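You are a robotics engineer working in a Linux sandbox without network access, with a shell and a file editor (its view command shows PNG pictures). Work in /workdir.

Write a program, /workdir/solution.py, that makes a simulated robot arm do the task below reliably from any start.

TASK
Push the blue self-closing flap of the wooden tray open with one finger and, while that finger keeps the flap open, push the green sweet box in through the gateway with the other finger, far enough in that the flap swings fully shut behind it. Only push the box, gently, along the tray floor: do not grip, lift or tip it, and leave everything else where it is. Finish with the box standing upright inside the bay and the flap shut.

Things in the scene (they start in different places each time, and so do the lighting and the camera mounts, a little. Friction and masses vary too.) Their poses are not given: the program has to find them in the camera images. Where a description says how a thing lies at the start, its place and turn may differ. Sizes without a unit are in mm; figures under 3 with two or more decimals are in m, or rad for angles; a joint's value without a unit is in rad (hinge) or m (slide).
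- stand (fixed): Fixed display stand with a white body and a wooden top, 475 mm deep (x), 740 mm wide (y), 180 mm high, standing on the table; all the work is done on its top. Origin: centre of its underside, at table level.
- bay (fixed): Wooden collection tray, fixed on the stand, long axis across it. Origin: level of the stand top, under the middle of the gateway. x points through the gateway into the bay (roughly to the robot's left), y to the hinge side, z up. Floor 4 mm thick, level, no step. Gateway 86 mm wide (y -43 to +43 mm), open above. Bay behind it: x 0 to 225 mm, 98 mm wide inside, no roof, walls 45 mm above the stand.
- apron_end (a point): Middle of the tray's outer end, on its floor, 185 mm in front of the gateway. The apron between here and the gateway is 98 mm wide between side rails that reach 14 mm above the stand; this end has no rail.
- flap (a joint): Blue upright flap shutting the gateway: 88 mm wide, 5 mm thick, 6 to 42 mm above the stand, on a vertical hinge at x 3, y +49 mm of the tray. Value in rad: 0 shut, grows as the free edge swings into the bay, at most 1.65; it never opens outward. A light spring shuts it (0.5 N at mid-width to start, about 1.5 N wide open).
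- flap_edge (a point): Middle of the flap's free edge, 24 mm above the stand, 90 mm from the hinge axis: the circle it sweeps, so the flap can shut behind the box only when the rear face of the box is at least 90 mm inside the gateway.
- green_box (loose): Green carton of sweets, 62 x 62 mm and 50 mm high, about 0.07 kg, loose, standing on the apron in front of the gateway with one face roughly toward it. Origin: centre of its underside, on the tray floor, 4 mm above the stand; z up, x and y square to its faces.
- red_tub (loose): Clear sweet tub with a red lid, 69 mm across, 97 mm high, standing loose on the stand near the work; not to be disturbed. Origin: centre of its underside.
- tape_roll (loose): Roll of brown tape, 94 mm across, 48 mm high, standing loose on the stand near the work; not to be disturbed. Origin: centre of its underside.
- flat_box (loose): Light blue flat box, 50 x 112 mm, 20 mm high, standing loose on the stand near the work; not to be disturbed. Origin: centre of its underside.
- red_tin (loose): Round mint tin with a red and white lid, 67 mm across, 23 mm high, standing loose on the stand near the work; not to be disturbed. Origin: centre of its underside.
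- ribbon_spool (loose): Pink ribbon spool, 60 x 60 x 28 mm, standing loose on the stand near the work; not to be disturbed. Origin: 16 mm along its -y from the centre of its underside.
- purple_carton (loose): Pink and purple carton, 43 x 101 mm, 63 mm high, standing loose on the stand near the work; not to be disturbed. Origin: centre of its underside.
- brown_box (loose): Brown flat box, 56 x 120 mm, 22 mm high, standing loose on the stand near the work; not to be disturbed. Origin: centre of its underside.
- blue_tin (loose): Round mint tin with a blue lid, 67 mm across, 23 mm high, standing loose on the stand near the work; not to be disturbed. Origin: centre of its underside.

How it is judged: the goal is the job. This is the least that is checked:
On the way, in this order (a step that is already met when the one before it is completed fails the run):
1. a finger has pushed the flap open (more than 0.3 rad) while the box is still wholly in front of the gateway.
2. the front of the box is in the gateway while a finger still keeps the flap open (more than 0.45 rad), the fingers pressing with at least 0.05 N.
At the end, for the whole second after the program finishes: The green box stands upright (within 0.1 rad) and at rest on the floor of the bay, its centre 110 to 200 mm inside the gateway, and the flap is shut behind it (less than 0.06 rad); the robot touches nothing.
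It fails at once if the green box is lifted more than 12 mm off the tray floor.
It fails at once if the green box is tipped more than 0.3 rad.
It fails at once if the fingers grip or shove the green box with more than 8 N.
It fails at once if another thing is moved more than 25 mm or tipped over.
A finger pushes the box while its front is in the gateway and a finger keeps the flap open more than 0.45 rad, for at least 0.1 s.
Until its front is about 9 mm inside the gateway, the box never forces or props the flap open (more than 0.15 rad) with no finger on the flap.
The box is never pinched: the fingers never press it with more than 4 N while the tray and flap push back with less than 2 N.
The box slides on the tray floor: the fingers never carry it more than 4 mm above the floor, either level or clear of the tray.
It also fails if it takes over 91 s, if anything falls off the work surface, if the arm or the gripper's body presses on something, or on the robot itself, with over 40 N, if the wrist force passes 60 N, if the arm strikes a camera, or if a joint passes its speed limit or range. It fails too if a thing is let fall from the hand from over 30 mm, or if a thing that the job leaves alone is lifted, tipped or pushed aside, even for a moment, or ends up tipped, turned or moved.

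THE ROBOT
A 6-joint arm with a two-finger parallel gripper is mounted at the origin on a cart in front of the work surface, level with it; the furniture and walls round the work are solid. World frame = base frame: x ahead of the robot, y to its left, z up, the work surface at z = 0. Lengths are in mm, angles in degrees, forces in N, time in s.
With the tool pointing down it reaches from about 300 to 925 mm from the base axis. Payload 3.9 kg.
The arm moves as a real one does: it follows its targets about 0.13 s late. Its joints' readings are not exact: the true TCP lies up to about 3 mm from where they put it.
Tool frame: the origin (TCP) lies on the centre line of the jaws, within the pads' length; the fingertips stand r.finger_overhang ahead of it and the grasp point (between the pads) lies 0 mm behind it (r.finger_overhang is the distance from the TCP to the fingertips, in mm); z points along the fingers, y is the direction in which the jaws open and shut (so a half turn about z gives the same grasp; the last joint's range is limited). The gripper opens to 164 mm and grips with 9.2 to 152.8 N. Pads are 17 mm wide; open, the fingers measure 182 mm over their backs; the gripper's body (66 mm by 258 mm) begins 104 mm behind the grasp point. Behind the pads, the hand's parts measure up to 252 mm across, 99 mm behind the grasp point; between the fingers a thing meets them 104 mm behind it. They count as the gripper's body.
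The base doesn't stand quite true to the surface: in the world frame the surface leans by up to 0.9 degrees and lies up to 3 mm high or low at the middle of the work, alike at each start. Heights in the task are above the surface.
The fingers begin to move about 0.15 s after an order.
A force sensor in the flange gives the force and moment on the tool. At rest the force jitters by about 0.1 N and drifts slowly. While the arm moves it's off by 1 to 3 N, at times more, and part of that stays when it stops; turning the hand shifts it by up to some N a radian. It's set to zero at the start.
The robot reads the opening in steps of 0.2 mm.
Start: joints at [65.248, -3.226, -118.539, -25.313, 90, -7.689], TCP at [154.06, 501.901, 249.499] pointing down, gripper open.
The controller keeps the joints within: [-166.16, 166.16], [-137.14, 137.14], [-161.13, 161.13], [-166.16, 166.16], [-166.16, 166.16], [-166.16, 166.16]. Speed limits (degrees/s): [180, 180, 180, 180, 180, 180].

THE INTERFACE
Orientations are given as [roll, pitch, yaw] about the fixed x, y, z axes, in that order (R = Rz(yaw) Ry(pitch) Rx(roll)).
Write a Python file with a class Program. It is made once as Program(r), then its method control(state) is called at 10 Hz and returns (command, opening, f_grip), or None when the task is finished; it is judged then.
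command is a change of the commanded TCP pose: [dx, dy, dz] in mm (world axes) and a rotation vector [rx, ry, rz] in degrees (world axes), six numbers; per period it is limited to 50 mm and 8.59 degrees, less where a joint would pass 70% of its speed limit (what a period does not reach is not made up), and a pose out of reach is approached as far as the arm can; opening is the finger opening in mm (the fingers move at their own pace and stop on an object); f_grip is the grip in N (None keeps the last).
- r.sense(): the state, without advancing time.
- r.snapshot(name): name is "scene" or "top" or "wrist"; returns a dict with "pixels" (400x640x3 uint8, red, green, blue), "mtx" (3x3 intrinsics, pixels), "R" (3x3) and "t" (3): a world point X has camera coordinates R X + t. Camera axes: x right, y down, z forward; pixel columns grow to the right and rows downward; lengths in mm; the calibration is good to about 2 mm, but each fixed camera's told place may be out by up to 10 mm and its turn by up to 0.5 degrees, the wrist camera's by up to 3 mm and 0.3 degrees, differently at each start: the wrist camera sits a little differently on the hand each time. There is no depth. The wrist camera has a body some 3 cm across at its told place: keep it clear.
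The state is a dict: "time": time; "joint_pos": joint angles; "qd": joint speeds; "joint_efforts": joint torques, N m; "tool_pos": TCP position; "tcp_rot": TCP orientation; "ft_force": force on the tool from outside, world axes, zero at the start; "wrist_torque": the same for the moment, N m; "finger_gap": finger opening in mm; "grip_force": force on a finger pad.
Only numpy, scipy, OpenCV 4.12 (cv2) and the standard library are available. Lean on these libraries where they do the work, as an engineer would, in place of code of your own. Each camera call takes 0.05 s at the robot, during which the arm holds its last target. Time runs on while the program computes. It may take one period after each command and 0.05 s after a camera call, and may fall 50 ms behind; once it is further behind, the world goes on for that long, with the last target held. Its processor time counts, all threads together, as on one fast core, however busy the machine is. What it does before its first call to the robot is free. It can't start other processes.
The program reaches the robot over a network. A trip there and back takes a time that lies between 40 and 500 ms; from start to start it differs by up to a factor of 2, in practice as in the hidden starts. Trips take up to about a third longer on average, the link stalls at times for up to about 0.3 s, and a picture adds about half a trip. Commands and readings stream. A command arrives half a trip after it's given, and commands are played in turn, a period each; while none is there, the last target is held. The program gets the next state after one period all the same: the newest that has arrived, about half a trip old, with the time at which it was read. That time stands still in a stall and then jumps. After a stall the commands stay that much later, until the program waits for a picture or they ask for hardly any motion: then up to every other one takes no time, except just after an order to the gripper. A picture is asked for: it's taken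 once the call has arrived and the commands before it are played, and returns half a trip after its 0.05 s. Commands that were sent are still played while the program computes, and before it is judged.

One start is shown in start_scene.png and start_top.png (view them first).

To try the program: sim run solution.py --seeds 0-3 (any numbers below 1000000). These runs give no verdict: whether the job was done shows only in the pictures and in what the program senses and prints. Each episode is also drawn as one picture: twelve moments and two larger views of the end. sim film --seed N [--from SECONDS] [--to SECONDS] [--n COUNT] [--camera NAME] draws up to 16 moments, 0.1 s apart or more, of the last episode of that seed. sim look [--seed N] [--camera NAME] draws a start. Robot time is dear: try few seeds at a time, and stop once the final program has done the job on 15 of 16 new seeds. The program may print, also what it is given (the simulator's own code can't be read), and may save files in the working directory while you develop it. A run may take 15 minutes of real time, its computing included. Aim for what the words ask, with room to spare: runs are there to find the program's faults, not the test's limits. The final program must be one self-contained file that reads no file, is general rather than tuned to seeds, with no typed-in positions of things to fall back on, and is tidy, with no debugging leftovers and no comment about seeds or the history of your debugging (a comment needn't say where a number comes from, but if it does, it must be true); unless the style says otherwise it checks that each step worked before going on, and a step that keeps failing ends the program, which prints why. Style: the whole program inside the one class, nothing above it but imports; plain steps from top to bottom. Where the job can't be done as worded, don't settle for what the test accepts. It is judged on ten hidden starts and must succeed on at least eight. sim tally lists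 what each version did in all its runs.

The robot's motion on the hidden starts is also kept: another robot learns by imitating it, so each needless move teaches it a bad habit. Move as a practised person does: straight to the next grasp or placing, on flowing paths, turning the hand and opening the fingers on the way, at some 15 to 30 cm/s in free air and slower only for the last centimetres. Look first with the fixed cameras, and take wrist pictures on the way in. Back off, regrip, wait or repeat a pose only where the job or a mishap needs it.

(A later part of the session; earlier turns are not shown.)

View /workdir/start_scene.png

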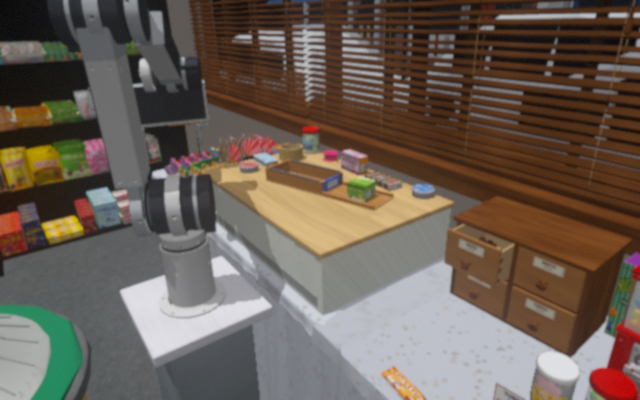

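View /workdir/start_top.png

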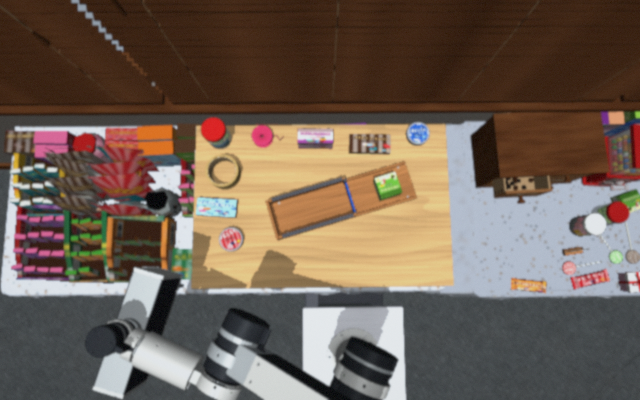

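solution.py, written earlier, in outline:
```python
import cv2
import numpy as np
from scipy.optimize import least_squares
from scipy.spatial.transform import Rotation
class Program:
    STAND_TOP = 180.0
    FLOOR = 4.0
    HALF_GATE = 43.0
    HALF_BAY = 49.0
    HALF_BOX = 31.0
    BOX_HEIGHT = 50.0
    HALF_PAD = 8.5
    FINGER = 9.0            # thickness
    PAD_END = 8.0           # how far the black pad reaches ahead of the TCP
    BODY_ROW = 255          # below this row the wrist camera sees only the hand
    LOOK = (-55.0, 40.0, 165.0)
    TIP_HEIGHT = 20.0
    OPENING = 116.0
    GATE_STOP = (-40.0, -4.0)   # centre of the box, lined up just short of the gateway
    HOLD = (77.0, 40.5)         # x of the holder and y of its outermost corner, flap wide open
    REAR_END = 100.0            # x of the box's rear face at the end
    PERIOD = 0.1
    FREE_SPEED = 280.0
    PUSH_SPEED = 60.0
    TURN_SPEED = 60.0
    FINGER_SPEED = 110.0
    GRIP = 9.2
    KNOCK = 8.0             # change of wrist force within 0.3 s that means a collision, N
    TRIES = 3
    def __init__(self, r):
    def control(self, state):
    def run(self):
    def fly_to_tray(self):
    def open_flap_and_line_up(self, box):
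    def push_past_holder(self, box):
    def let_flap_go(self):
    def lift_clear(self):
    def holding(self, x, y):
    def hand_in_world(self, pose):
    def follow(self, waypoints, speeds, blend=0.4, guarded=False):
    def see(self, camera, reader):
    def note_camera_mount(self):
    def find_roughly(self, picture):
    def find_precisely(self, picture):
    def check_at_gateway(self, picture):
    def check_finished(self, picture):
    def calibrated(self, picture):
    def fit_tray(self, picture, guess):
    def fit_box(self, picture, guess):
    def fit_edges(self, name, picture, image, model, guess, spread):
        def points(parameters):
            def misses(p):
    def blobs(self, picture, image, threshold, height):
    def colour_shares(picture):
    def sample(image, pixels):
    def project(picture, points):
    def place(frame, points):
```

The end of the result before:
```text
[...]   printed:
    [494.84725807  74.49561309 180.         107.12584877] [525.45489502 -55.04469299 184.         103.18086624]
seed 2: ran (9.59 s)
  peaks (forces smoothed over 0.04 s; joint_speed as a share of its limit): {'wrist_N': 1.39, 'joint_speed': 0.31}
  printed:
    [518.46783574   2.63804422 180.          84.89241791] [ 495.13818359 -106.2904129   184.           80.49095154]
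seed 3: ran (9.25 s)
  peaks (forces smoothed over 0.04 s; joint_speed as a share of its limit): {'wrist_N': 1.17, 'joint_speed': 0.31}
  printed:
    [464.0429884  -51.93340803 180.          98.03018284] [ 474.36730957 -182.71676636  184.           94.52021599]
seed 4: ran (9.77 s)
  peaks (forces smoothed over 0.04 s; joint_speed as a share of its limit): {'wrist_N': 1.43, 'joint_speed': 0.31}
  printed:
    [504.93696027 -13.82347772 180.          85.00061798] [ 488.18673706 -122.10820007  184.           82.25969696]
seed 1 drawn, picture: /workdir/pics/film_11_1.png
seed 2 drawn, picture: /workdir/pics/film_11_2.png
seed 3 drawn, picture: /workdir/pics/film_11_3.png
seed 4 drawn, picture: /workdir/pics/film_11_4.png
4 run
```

```bash
cd /workdir; cat > dev/an.py <<'E'
import pickle,glob,numpy as np,cv2,sys,time
sys.path.insert(0,'/workdir')
from solution import Program
np.set_printoptions(precision=2,suppress=True,linewidth=150)
class P(Program):
    def fit_edges(s,name,pic,image,model,guess,spread):
        try: p=super().fit_edges(name,pic,image,model,guess,spread)
        except RuntimeError as e: print('FAIL',e); p=np.array(guess,float)
        print('   ',name,np.array(guess),'->',p)
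        for a,b in s.project(pic,model(p)): cv2.line(s.vis,tuple(np.int32((a*2+.5)*16)),tuple(np.int32((b*2+.5)*16)),(255,0,255),1,cv2.LINE_AA,4)
        return p
    def show(s,c):
        s.vis=cv2.resize((255*(c['pixels']/255)**.7).astype('u1'),None,fx=2,fy=2,interpolation=cv2.INTER_CUBIC); return s.vis
if __name__=='__main__':
  out=[]
  for f in sorted(glob.glob('data/l_*')):
    s=P(None); s.mount,tr,pics=pickle.load(open(f,'rb')); print(f)
    row=[]
    for i,(c,h,st) in enumerate(pics):
        s.hand=h; v=s.show(c); t=time.process_time()
        if i<2: s.tray=tr; s.find_precisely(c)
        else: s.fit_tray(s.calibrated(c),s.tray)
        print('  cpu',time.process_time()-t)
        if i!=1: row.append(v[:540,100:1100] if i==0 else v[:540,250:1000])
    out.append(np.hstack(row))
  cv2.imwrite('pics/o.png',np.vstack(out)[...,::-1])
E
python3 dev/an.py
```

View /workdir/pics/o.png

```text
data/l_1799213889458.pkl
FAIL cannot make out the fingers in the wrist picture
    the fingers [0 0 0] -> [0. 0. 0.]
    the tray [501.52  64.05 180.   106.93] -> [500.6   64.6  179.14 107.22]
    the box [-136.14    7.57    4.86   -4.08] -> [-135.32    0.23    4.86   -4.18]
  cpu 0.05892135200000004
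FAIL cannot make out the fingers in the wrist picture
    the fingers [0 0 0] -> [0. 0. 0.]
    the tray [501.26  63.61 180.   107.27] -> [500.52  64.71 179.29 107.18]
    the box [-135.37    7.66    4.71   -4.4 ] -> [-135.38   -0.08    4.71   -3.95]
  cpu 0.04966289800000001
FAIL cannot make out the fingers in the wrist picture
    the fingers [0 0 0] -> [0. 0. 0.]
    the tray [500.52  64.71 179.29 107.18] -> [496.91  67.77 180.06 107.22]
  cpu 0.029525121000000043
data/l_1799213889736.pkl
    the fingers [0 0 0] -> [ 3.72 -0.06 -3.73]
    the tray [459.55 -45.72 180.    97.26] -> [458.96 -43.86 176.31  97.67]
    the box [-130.84   -0.8     7.69   -4.54] -> [-132.06   -1.81    7.69   -4.34]
  cpu 0.05693561100000011
    the fingers [0 0 0] -> [ 3.41 -0.12 -3.08]
    the tray [459.87 -46.   180.    97.7 ] -> [459.34 -43.79 177.11  97.7 ]
    the box [-131.4    -0.53    6.89   -4.66] -> [-132.25   -1.63    6.89   -4.17]
  cpu 0.056487359999999986
    the fingers [0 0 0] -> [ 3.19 -0.11 -2.22]
    the tray [459.34 -43.79 177.11  97.7 ] -> [460.49 -41.86 178.42  97.67]
  cpu 0.02784601100000006
data/l_1799213890500.pkl
    the fingers [0 0 0] -> [4.35 0.25 0.02]
    the tray [510.74 -16.79 180.    84.67] -> [509.97 -14.81 176.4   84.9 ]
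    the box [-111.73   -0.39    7.6    -4.76] -> [-111.45   -2.34    7.6    -3.84]
  cpu 0.055851971999999916
    the fingers [0 0 0] -> [4.11 0.13 0.56]
    the tray [510.47 -16.92 180.    84.68] -> [510.21 -14.92 177.06  84.89]
    the box [-111.68    1.9     6.94   -5.18] -> [-111.59   -2.33    6.94   -3.96]
  cpu 0.05728211099999991
    the fingers [0 0 0] -> [3.91 0.2  0.65]
    the tray [510.21 -14.92 177.06  84.89] -> [512.03 -12.86 177.61  84.92]
  cpu 0.030553121999999933
data/l_1799213890659.pkl
    the fingers [0 0 0] -> [ 1.7   0.51 -1.55]
    the tray [505.63   1.38 180.    84.65] -> [505.27   3.5  176.27  84.9 ]
    the box [-111.43    2.87    7.73   -5.48] -> [-112.04    2.78    7.73   -5.25]
  cpu 0.05594102099999998
    the fingers [0 0 0] -> [ 1.5   0.54 -0.89]
    the tray [505.3    1.6  180.    84.95] -> [505.37   3.71 177.03  84.9 ]
    the box [-111.72    2.82    6.97   -5.25] -> [-112.11    2.89    6.97   -5.24]
  cpu 0.055828650000000035
    the fingers [0 0 0] -> [ 1.03  0.34 -0.18]
    the tray [505.37   3.71 177.03  84.9 ] -> [507.55   6.86 178.65  84.91]
  cpu 0.028954621000000014
```

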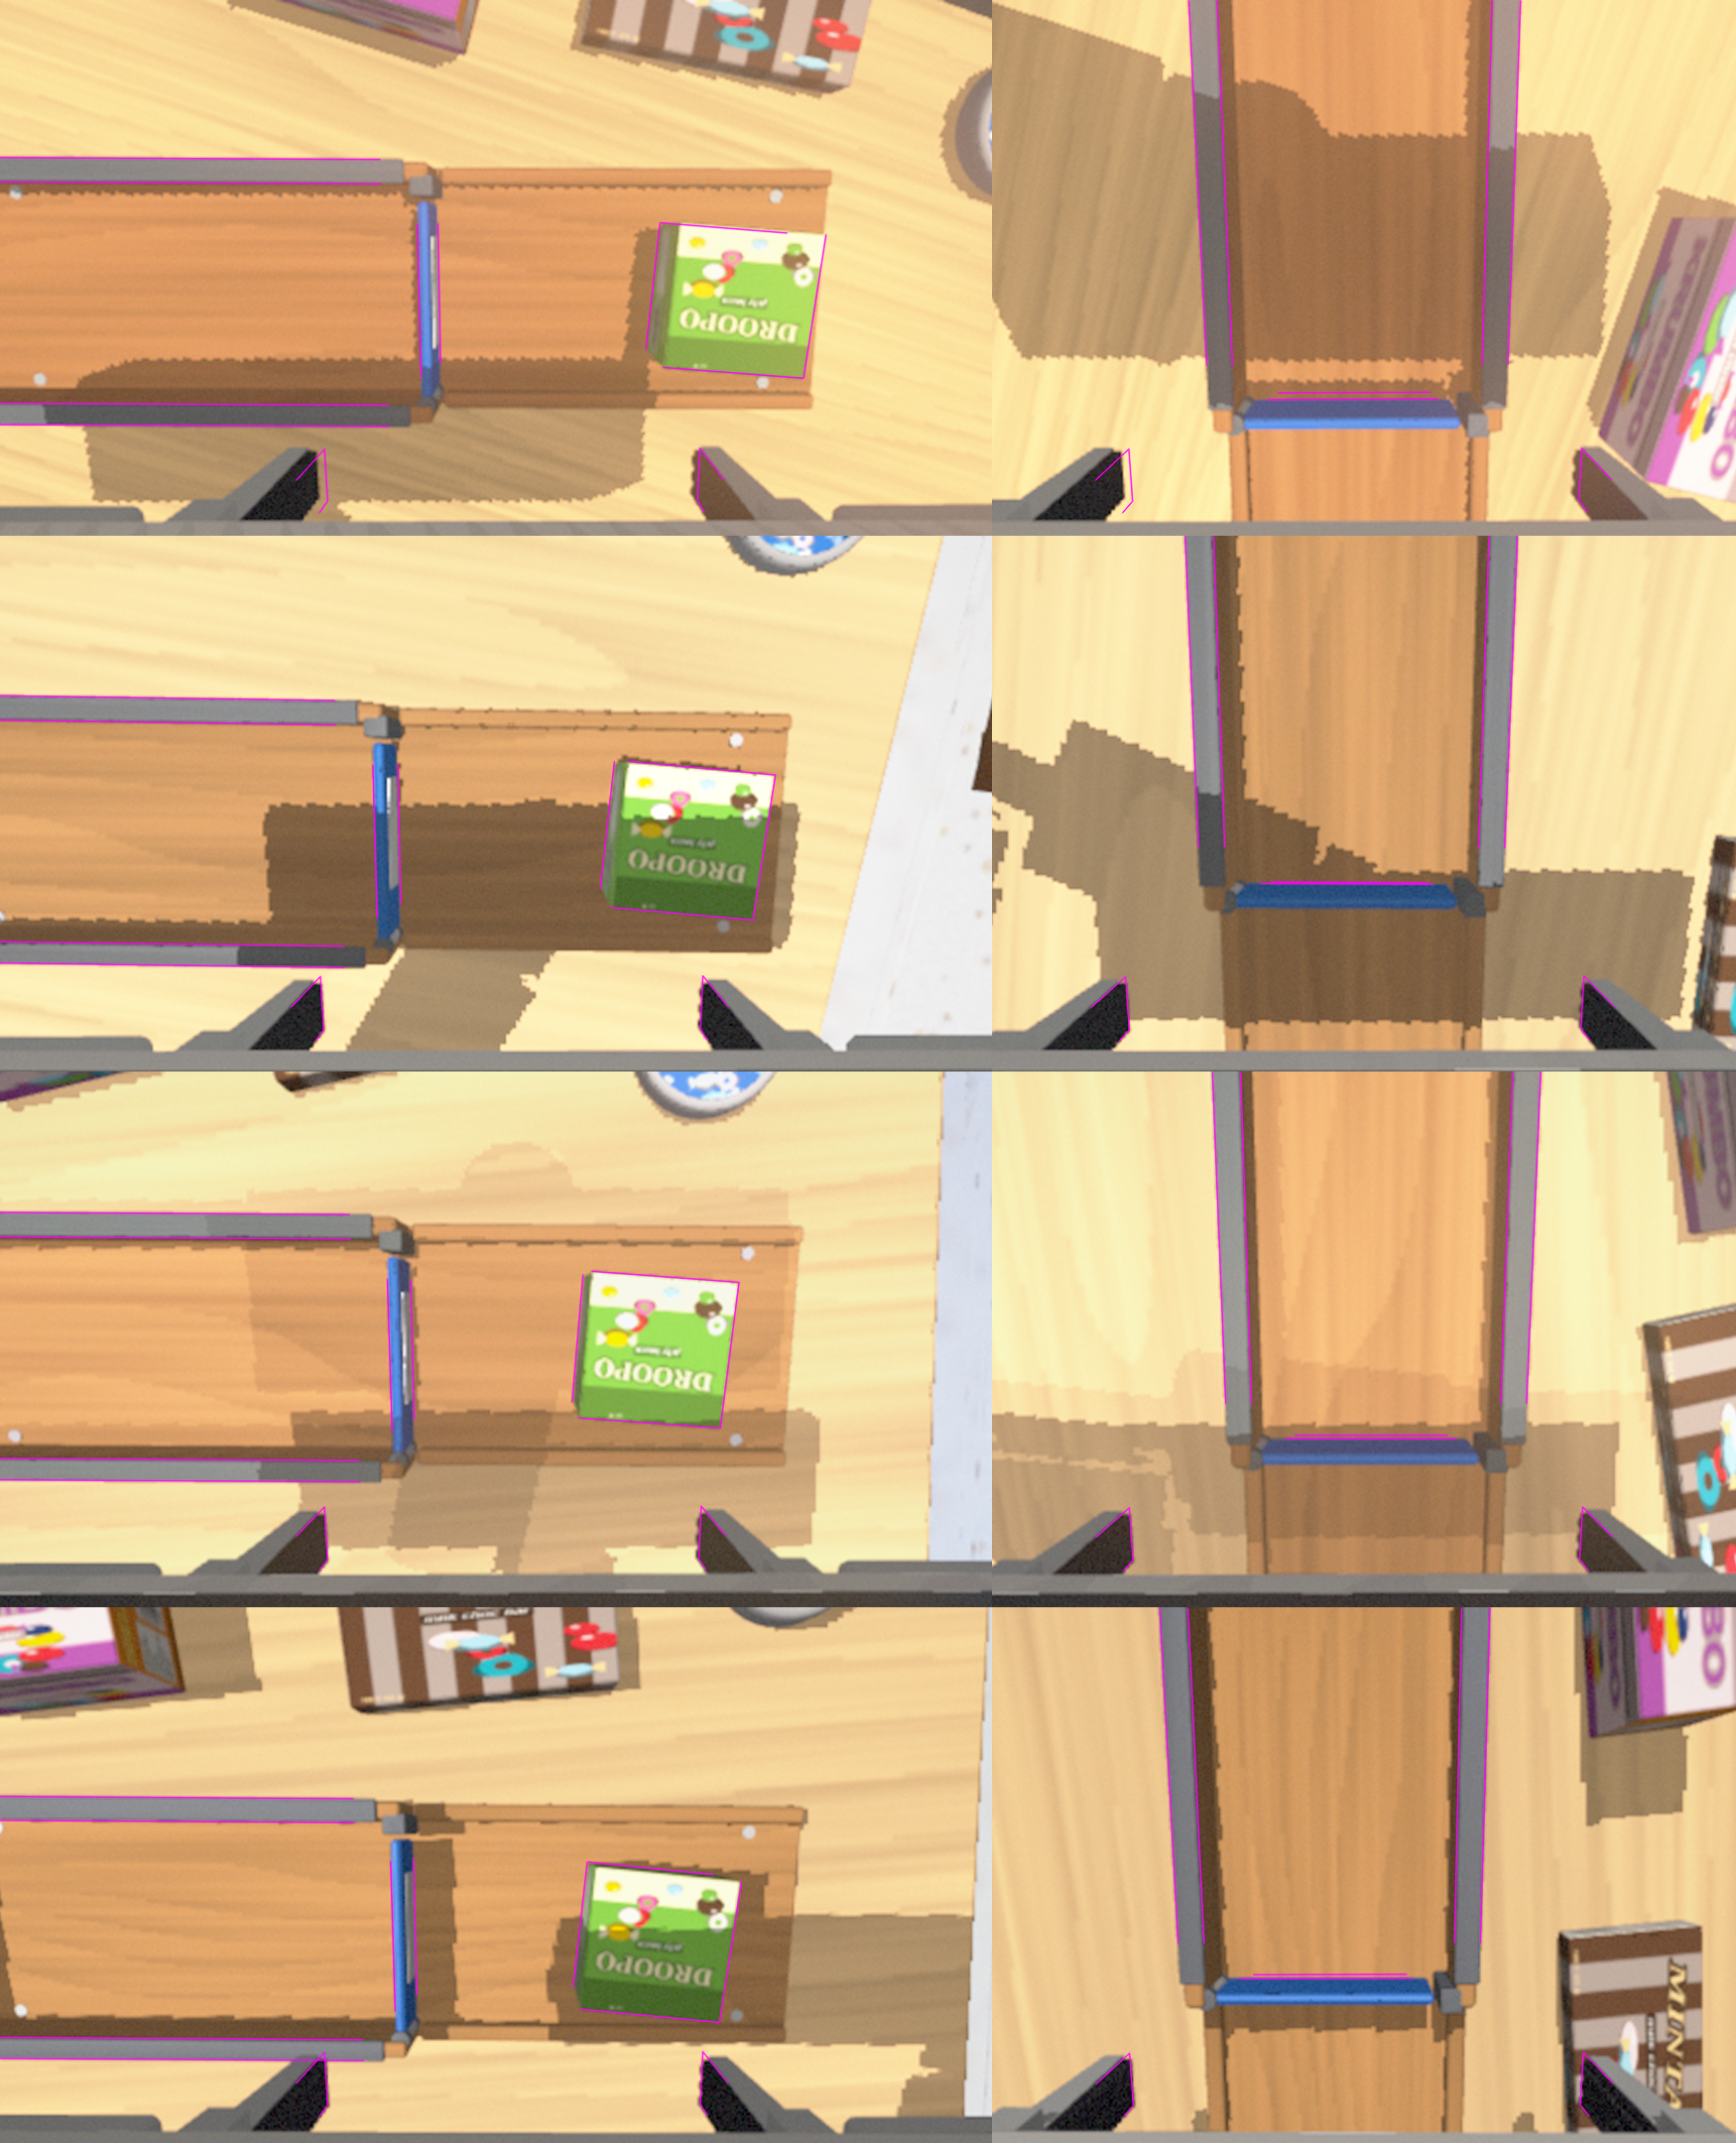

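```bash
cd /workdir; python3 - <<'E'
import pickle,glob,numpy as np,cv2
out=[]
for f in sorted(glob.glob('data/l_*'))[:3]:
    m,tr,pics=pickle.load(open(f,'rb'))
    im=(pics[0][0]['pixels'].astype('f')+pics[1][0]['pixels'])/2
    print(pics[1][2]['finger_gap'], -m[0].T@m[1])
    im=(255*(im/255)**.6).astype('u1')
    out.append(np.hstack([cv2.resize(im[215:265,x:x+70],None,fx=12,fy=12,interpolation=cv2.INTER_CUBIC) for x in (152,392)]))
cv2.imwrite('pics/o.png',np.vstack(out)[...,::-1])
E
```

View /workdir/pics/o.png

```text
116.09499999999998 [  76.21546243    4.57097869 -223.11525021]
116.09499999999998 [  76.22087265    4.58192064 -223.12502951]
116.09499999999998 [  76.21586192    4.57975721 -223.12656821]
```

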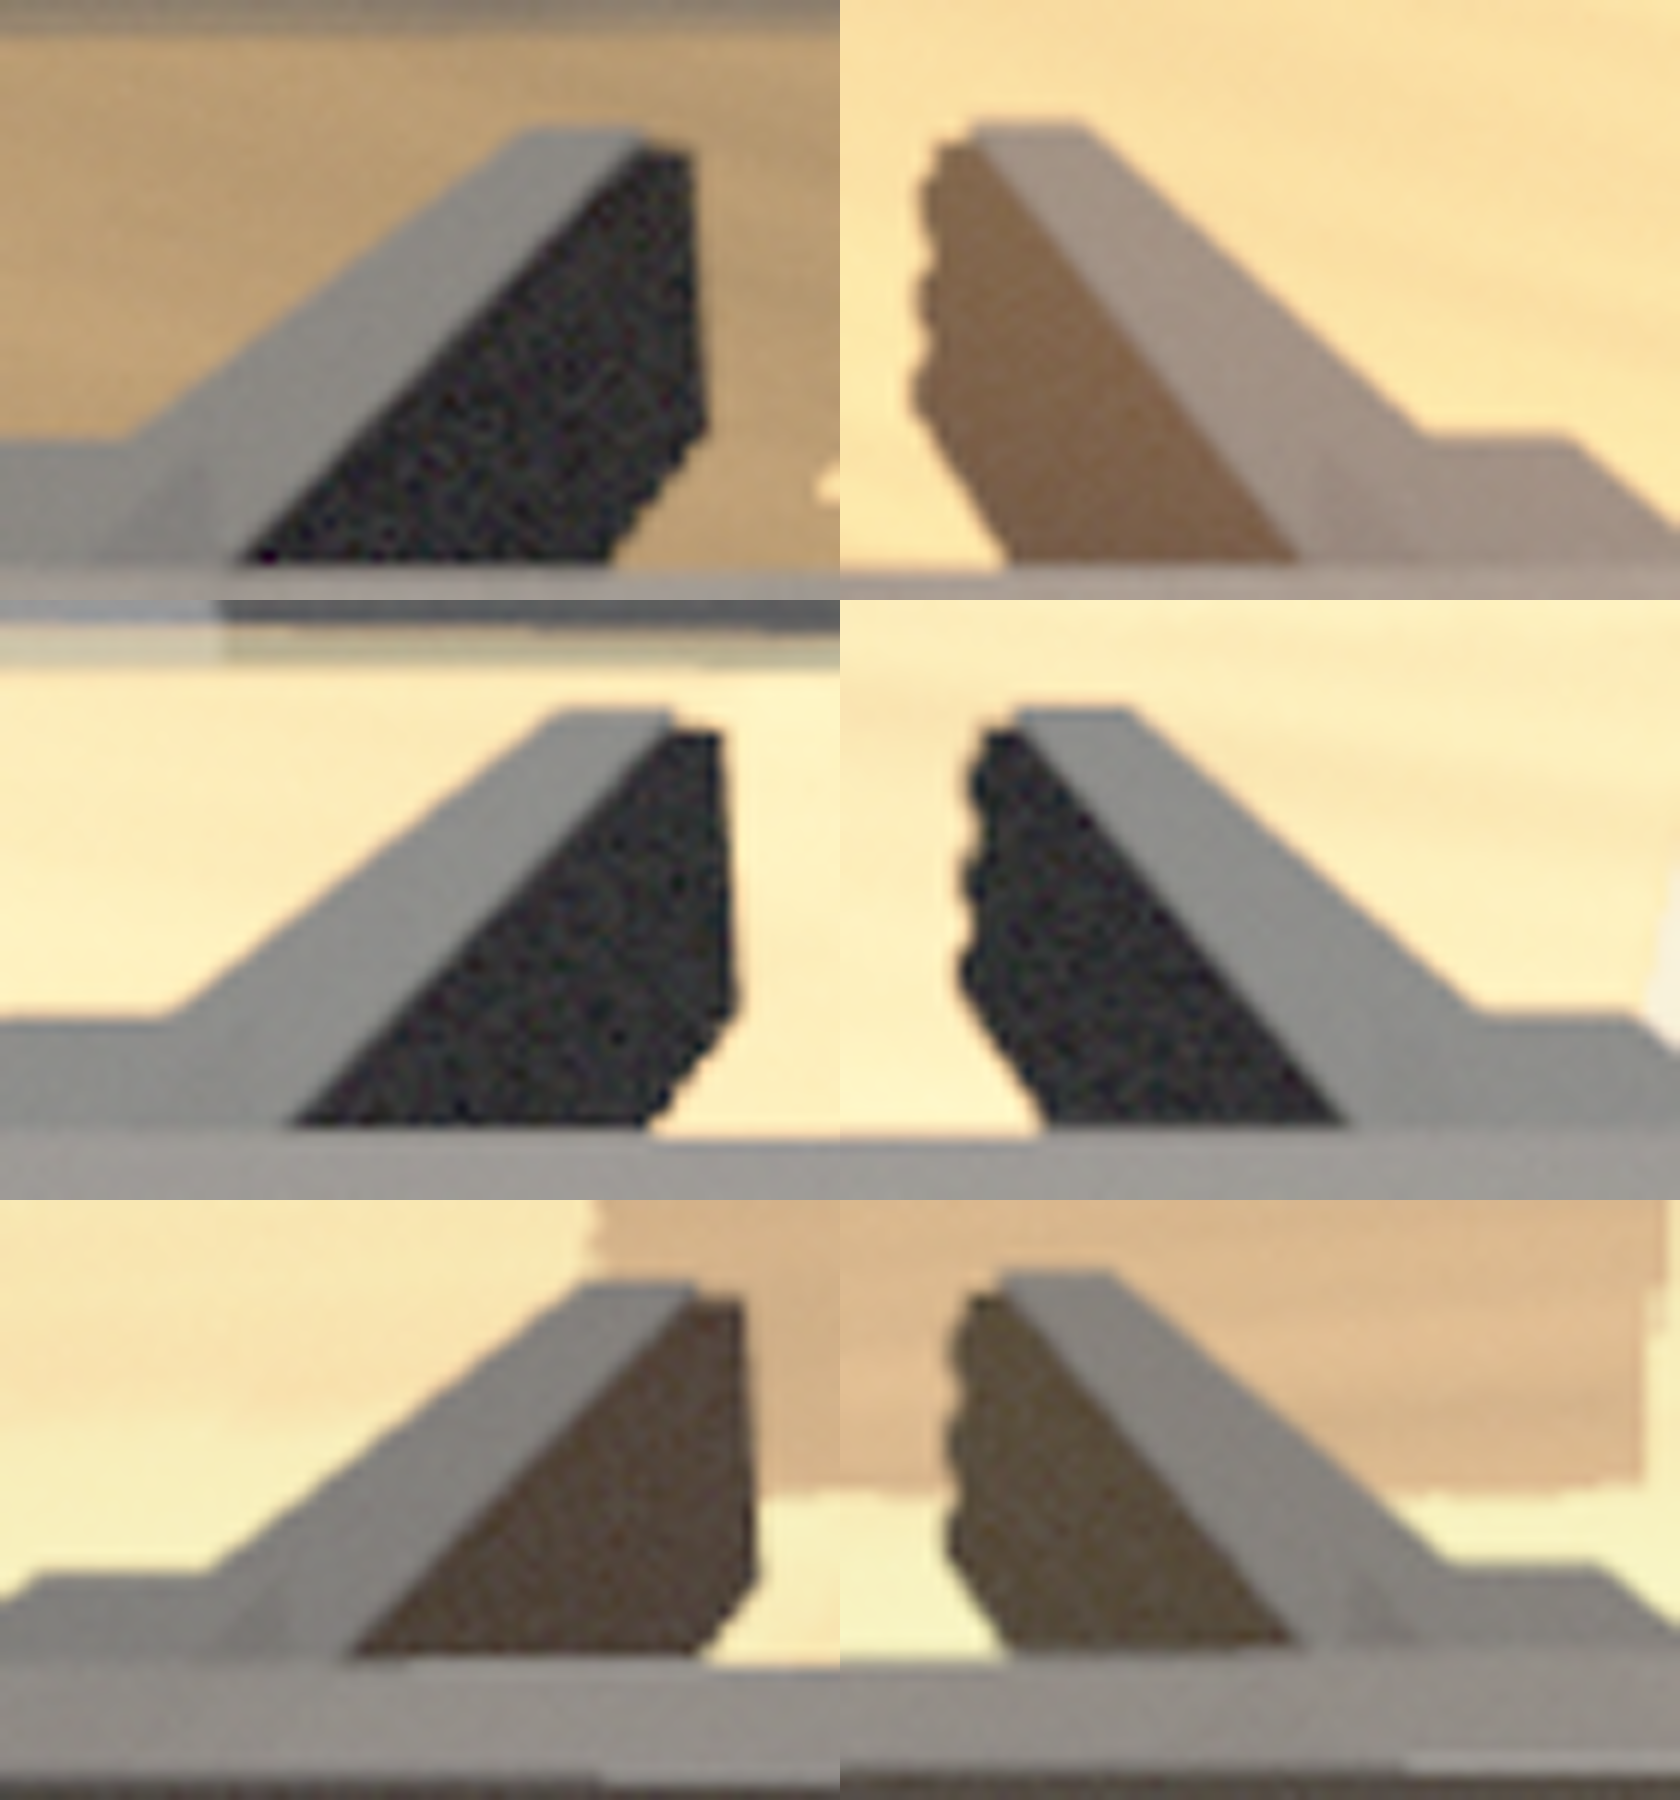

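```bash
cd /workdir; cat > dev/an2.py <<'E'
import sys; sys.path.insert(0,'dev')
from an import *
def edges(g,w,wp,d,tap,tp=11):
    e=np.array([[[w,g+9+tap*35,-24],[w,g+9,11]],[[w,g+8.5,11],[w,g+3.5,11]],[[wp,g+d,tp],[-wp,g+d,tp]],[[-wp,g+d,tp],[-wp,g+d,tp-10]]])
    return np.vstack([e,e[:,::-1]*[1,-1,1]])
out=[]
for f in sorted(glob.glob('data/l_*')):
    s=P(None); s.mount,tr,pics=pickle.load(open(f,'rb')); s.BODY_ROW=252
    for i,(c,h,st) in enumerate(pics):
        v=s.show(c); px=c['pixels'].astype('f')
        img=(px[...,0]-px[...,2]*.6)/400
        s.fit_edges('f',dict(c,R=s.mount[0],t=s.mount[1]),img,lambda p:edges(h[4]/2,*p[3:])+p[:3],[0,0,0,8.5,8.,0,0],[3,3,3,1e-3,2,1,.05])
        if i==0: out.append(cv2.resize(v[420:540,280:960],None,fx=2.5,fy=2.5))
cv2.imwrite('pics/o.png',np.vstack(out)[...,::-1])
E
python3 dev/an2.py
```

View /workdir/pics/o.png

```text
    f [0.  0.  0.  8.5 8.  0.  0. ] -> [-0.08 -2.32 -1.12  8.5   7.59  0.75  0.06]
    f [0.  0.  0.  8.5 8.  0.  0. ] -> [-0.29 -2.35 -0.27  8.5   7.58  0.73  0.06]
    f [0.  0.  0.  8.5 8.  0.  0. ] -> [-0.38 -2.37 -0.41  8.5   7.45  0.91  0.06]
    f [0.  0.  0.  8.5 8.  0.  0. ] -> [ 1.01 -0.28 -1.76  8.5   7.45  0.96  0.07]
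    f [0.  0.  0.  8.5 8.  0.  0. ] -> [ 0.78 -0.31 -1.05  8.5   7.46  0.92  0.07]
    f [0.  0.  0.  8.5 8.  0.  0. ] -> [ 0.93 -0.3  -0.56  8.5   7.65  1.08  0.07]
    f [0.  0.  0.  8.5 8.  0.  0. ] -> [ 1.64 -0.11  2.43  8.5   7.62  0.83  0.06]
    f [0.  0.  0.  8.5 8.  0.  0. ] -> [ 1.55 -0.12  2.54  8.5   7.58  0.75  0.06]
    f [0.  0.  0.  8.5 8.  0.  0. ] -> [ 1.68 -0.14  2.27  8.5   7.74  0.8   0.06]
    f [0.  0.  0.  8.5 8.  0.  0. ] -> [-1.28  0.36  0.06  8.5   7.27  0.73  0.07]
    f [0.  0.  0.  8.5 8.  0.  0. ] -> [-1.52  0.4   0.66  8.5   7.27  0.75  0.06]
    f [0.  0.  0.  8.5 8.  0.  0. ] -> [-3.46 -2.67  9.97  8.5   8.63  0.7   0.07]
```

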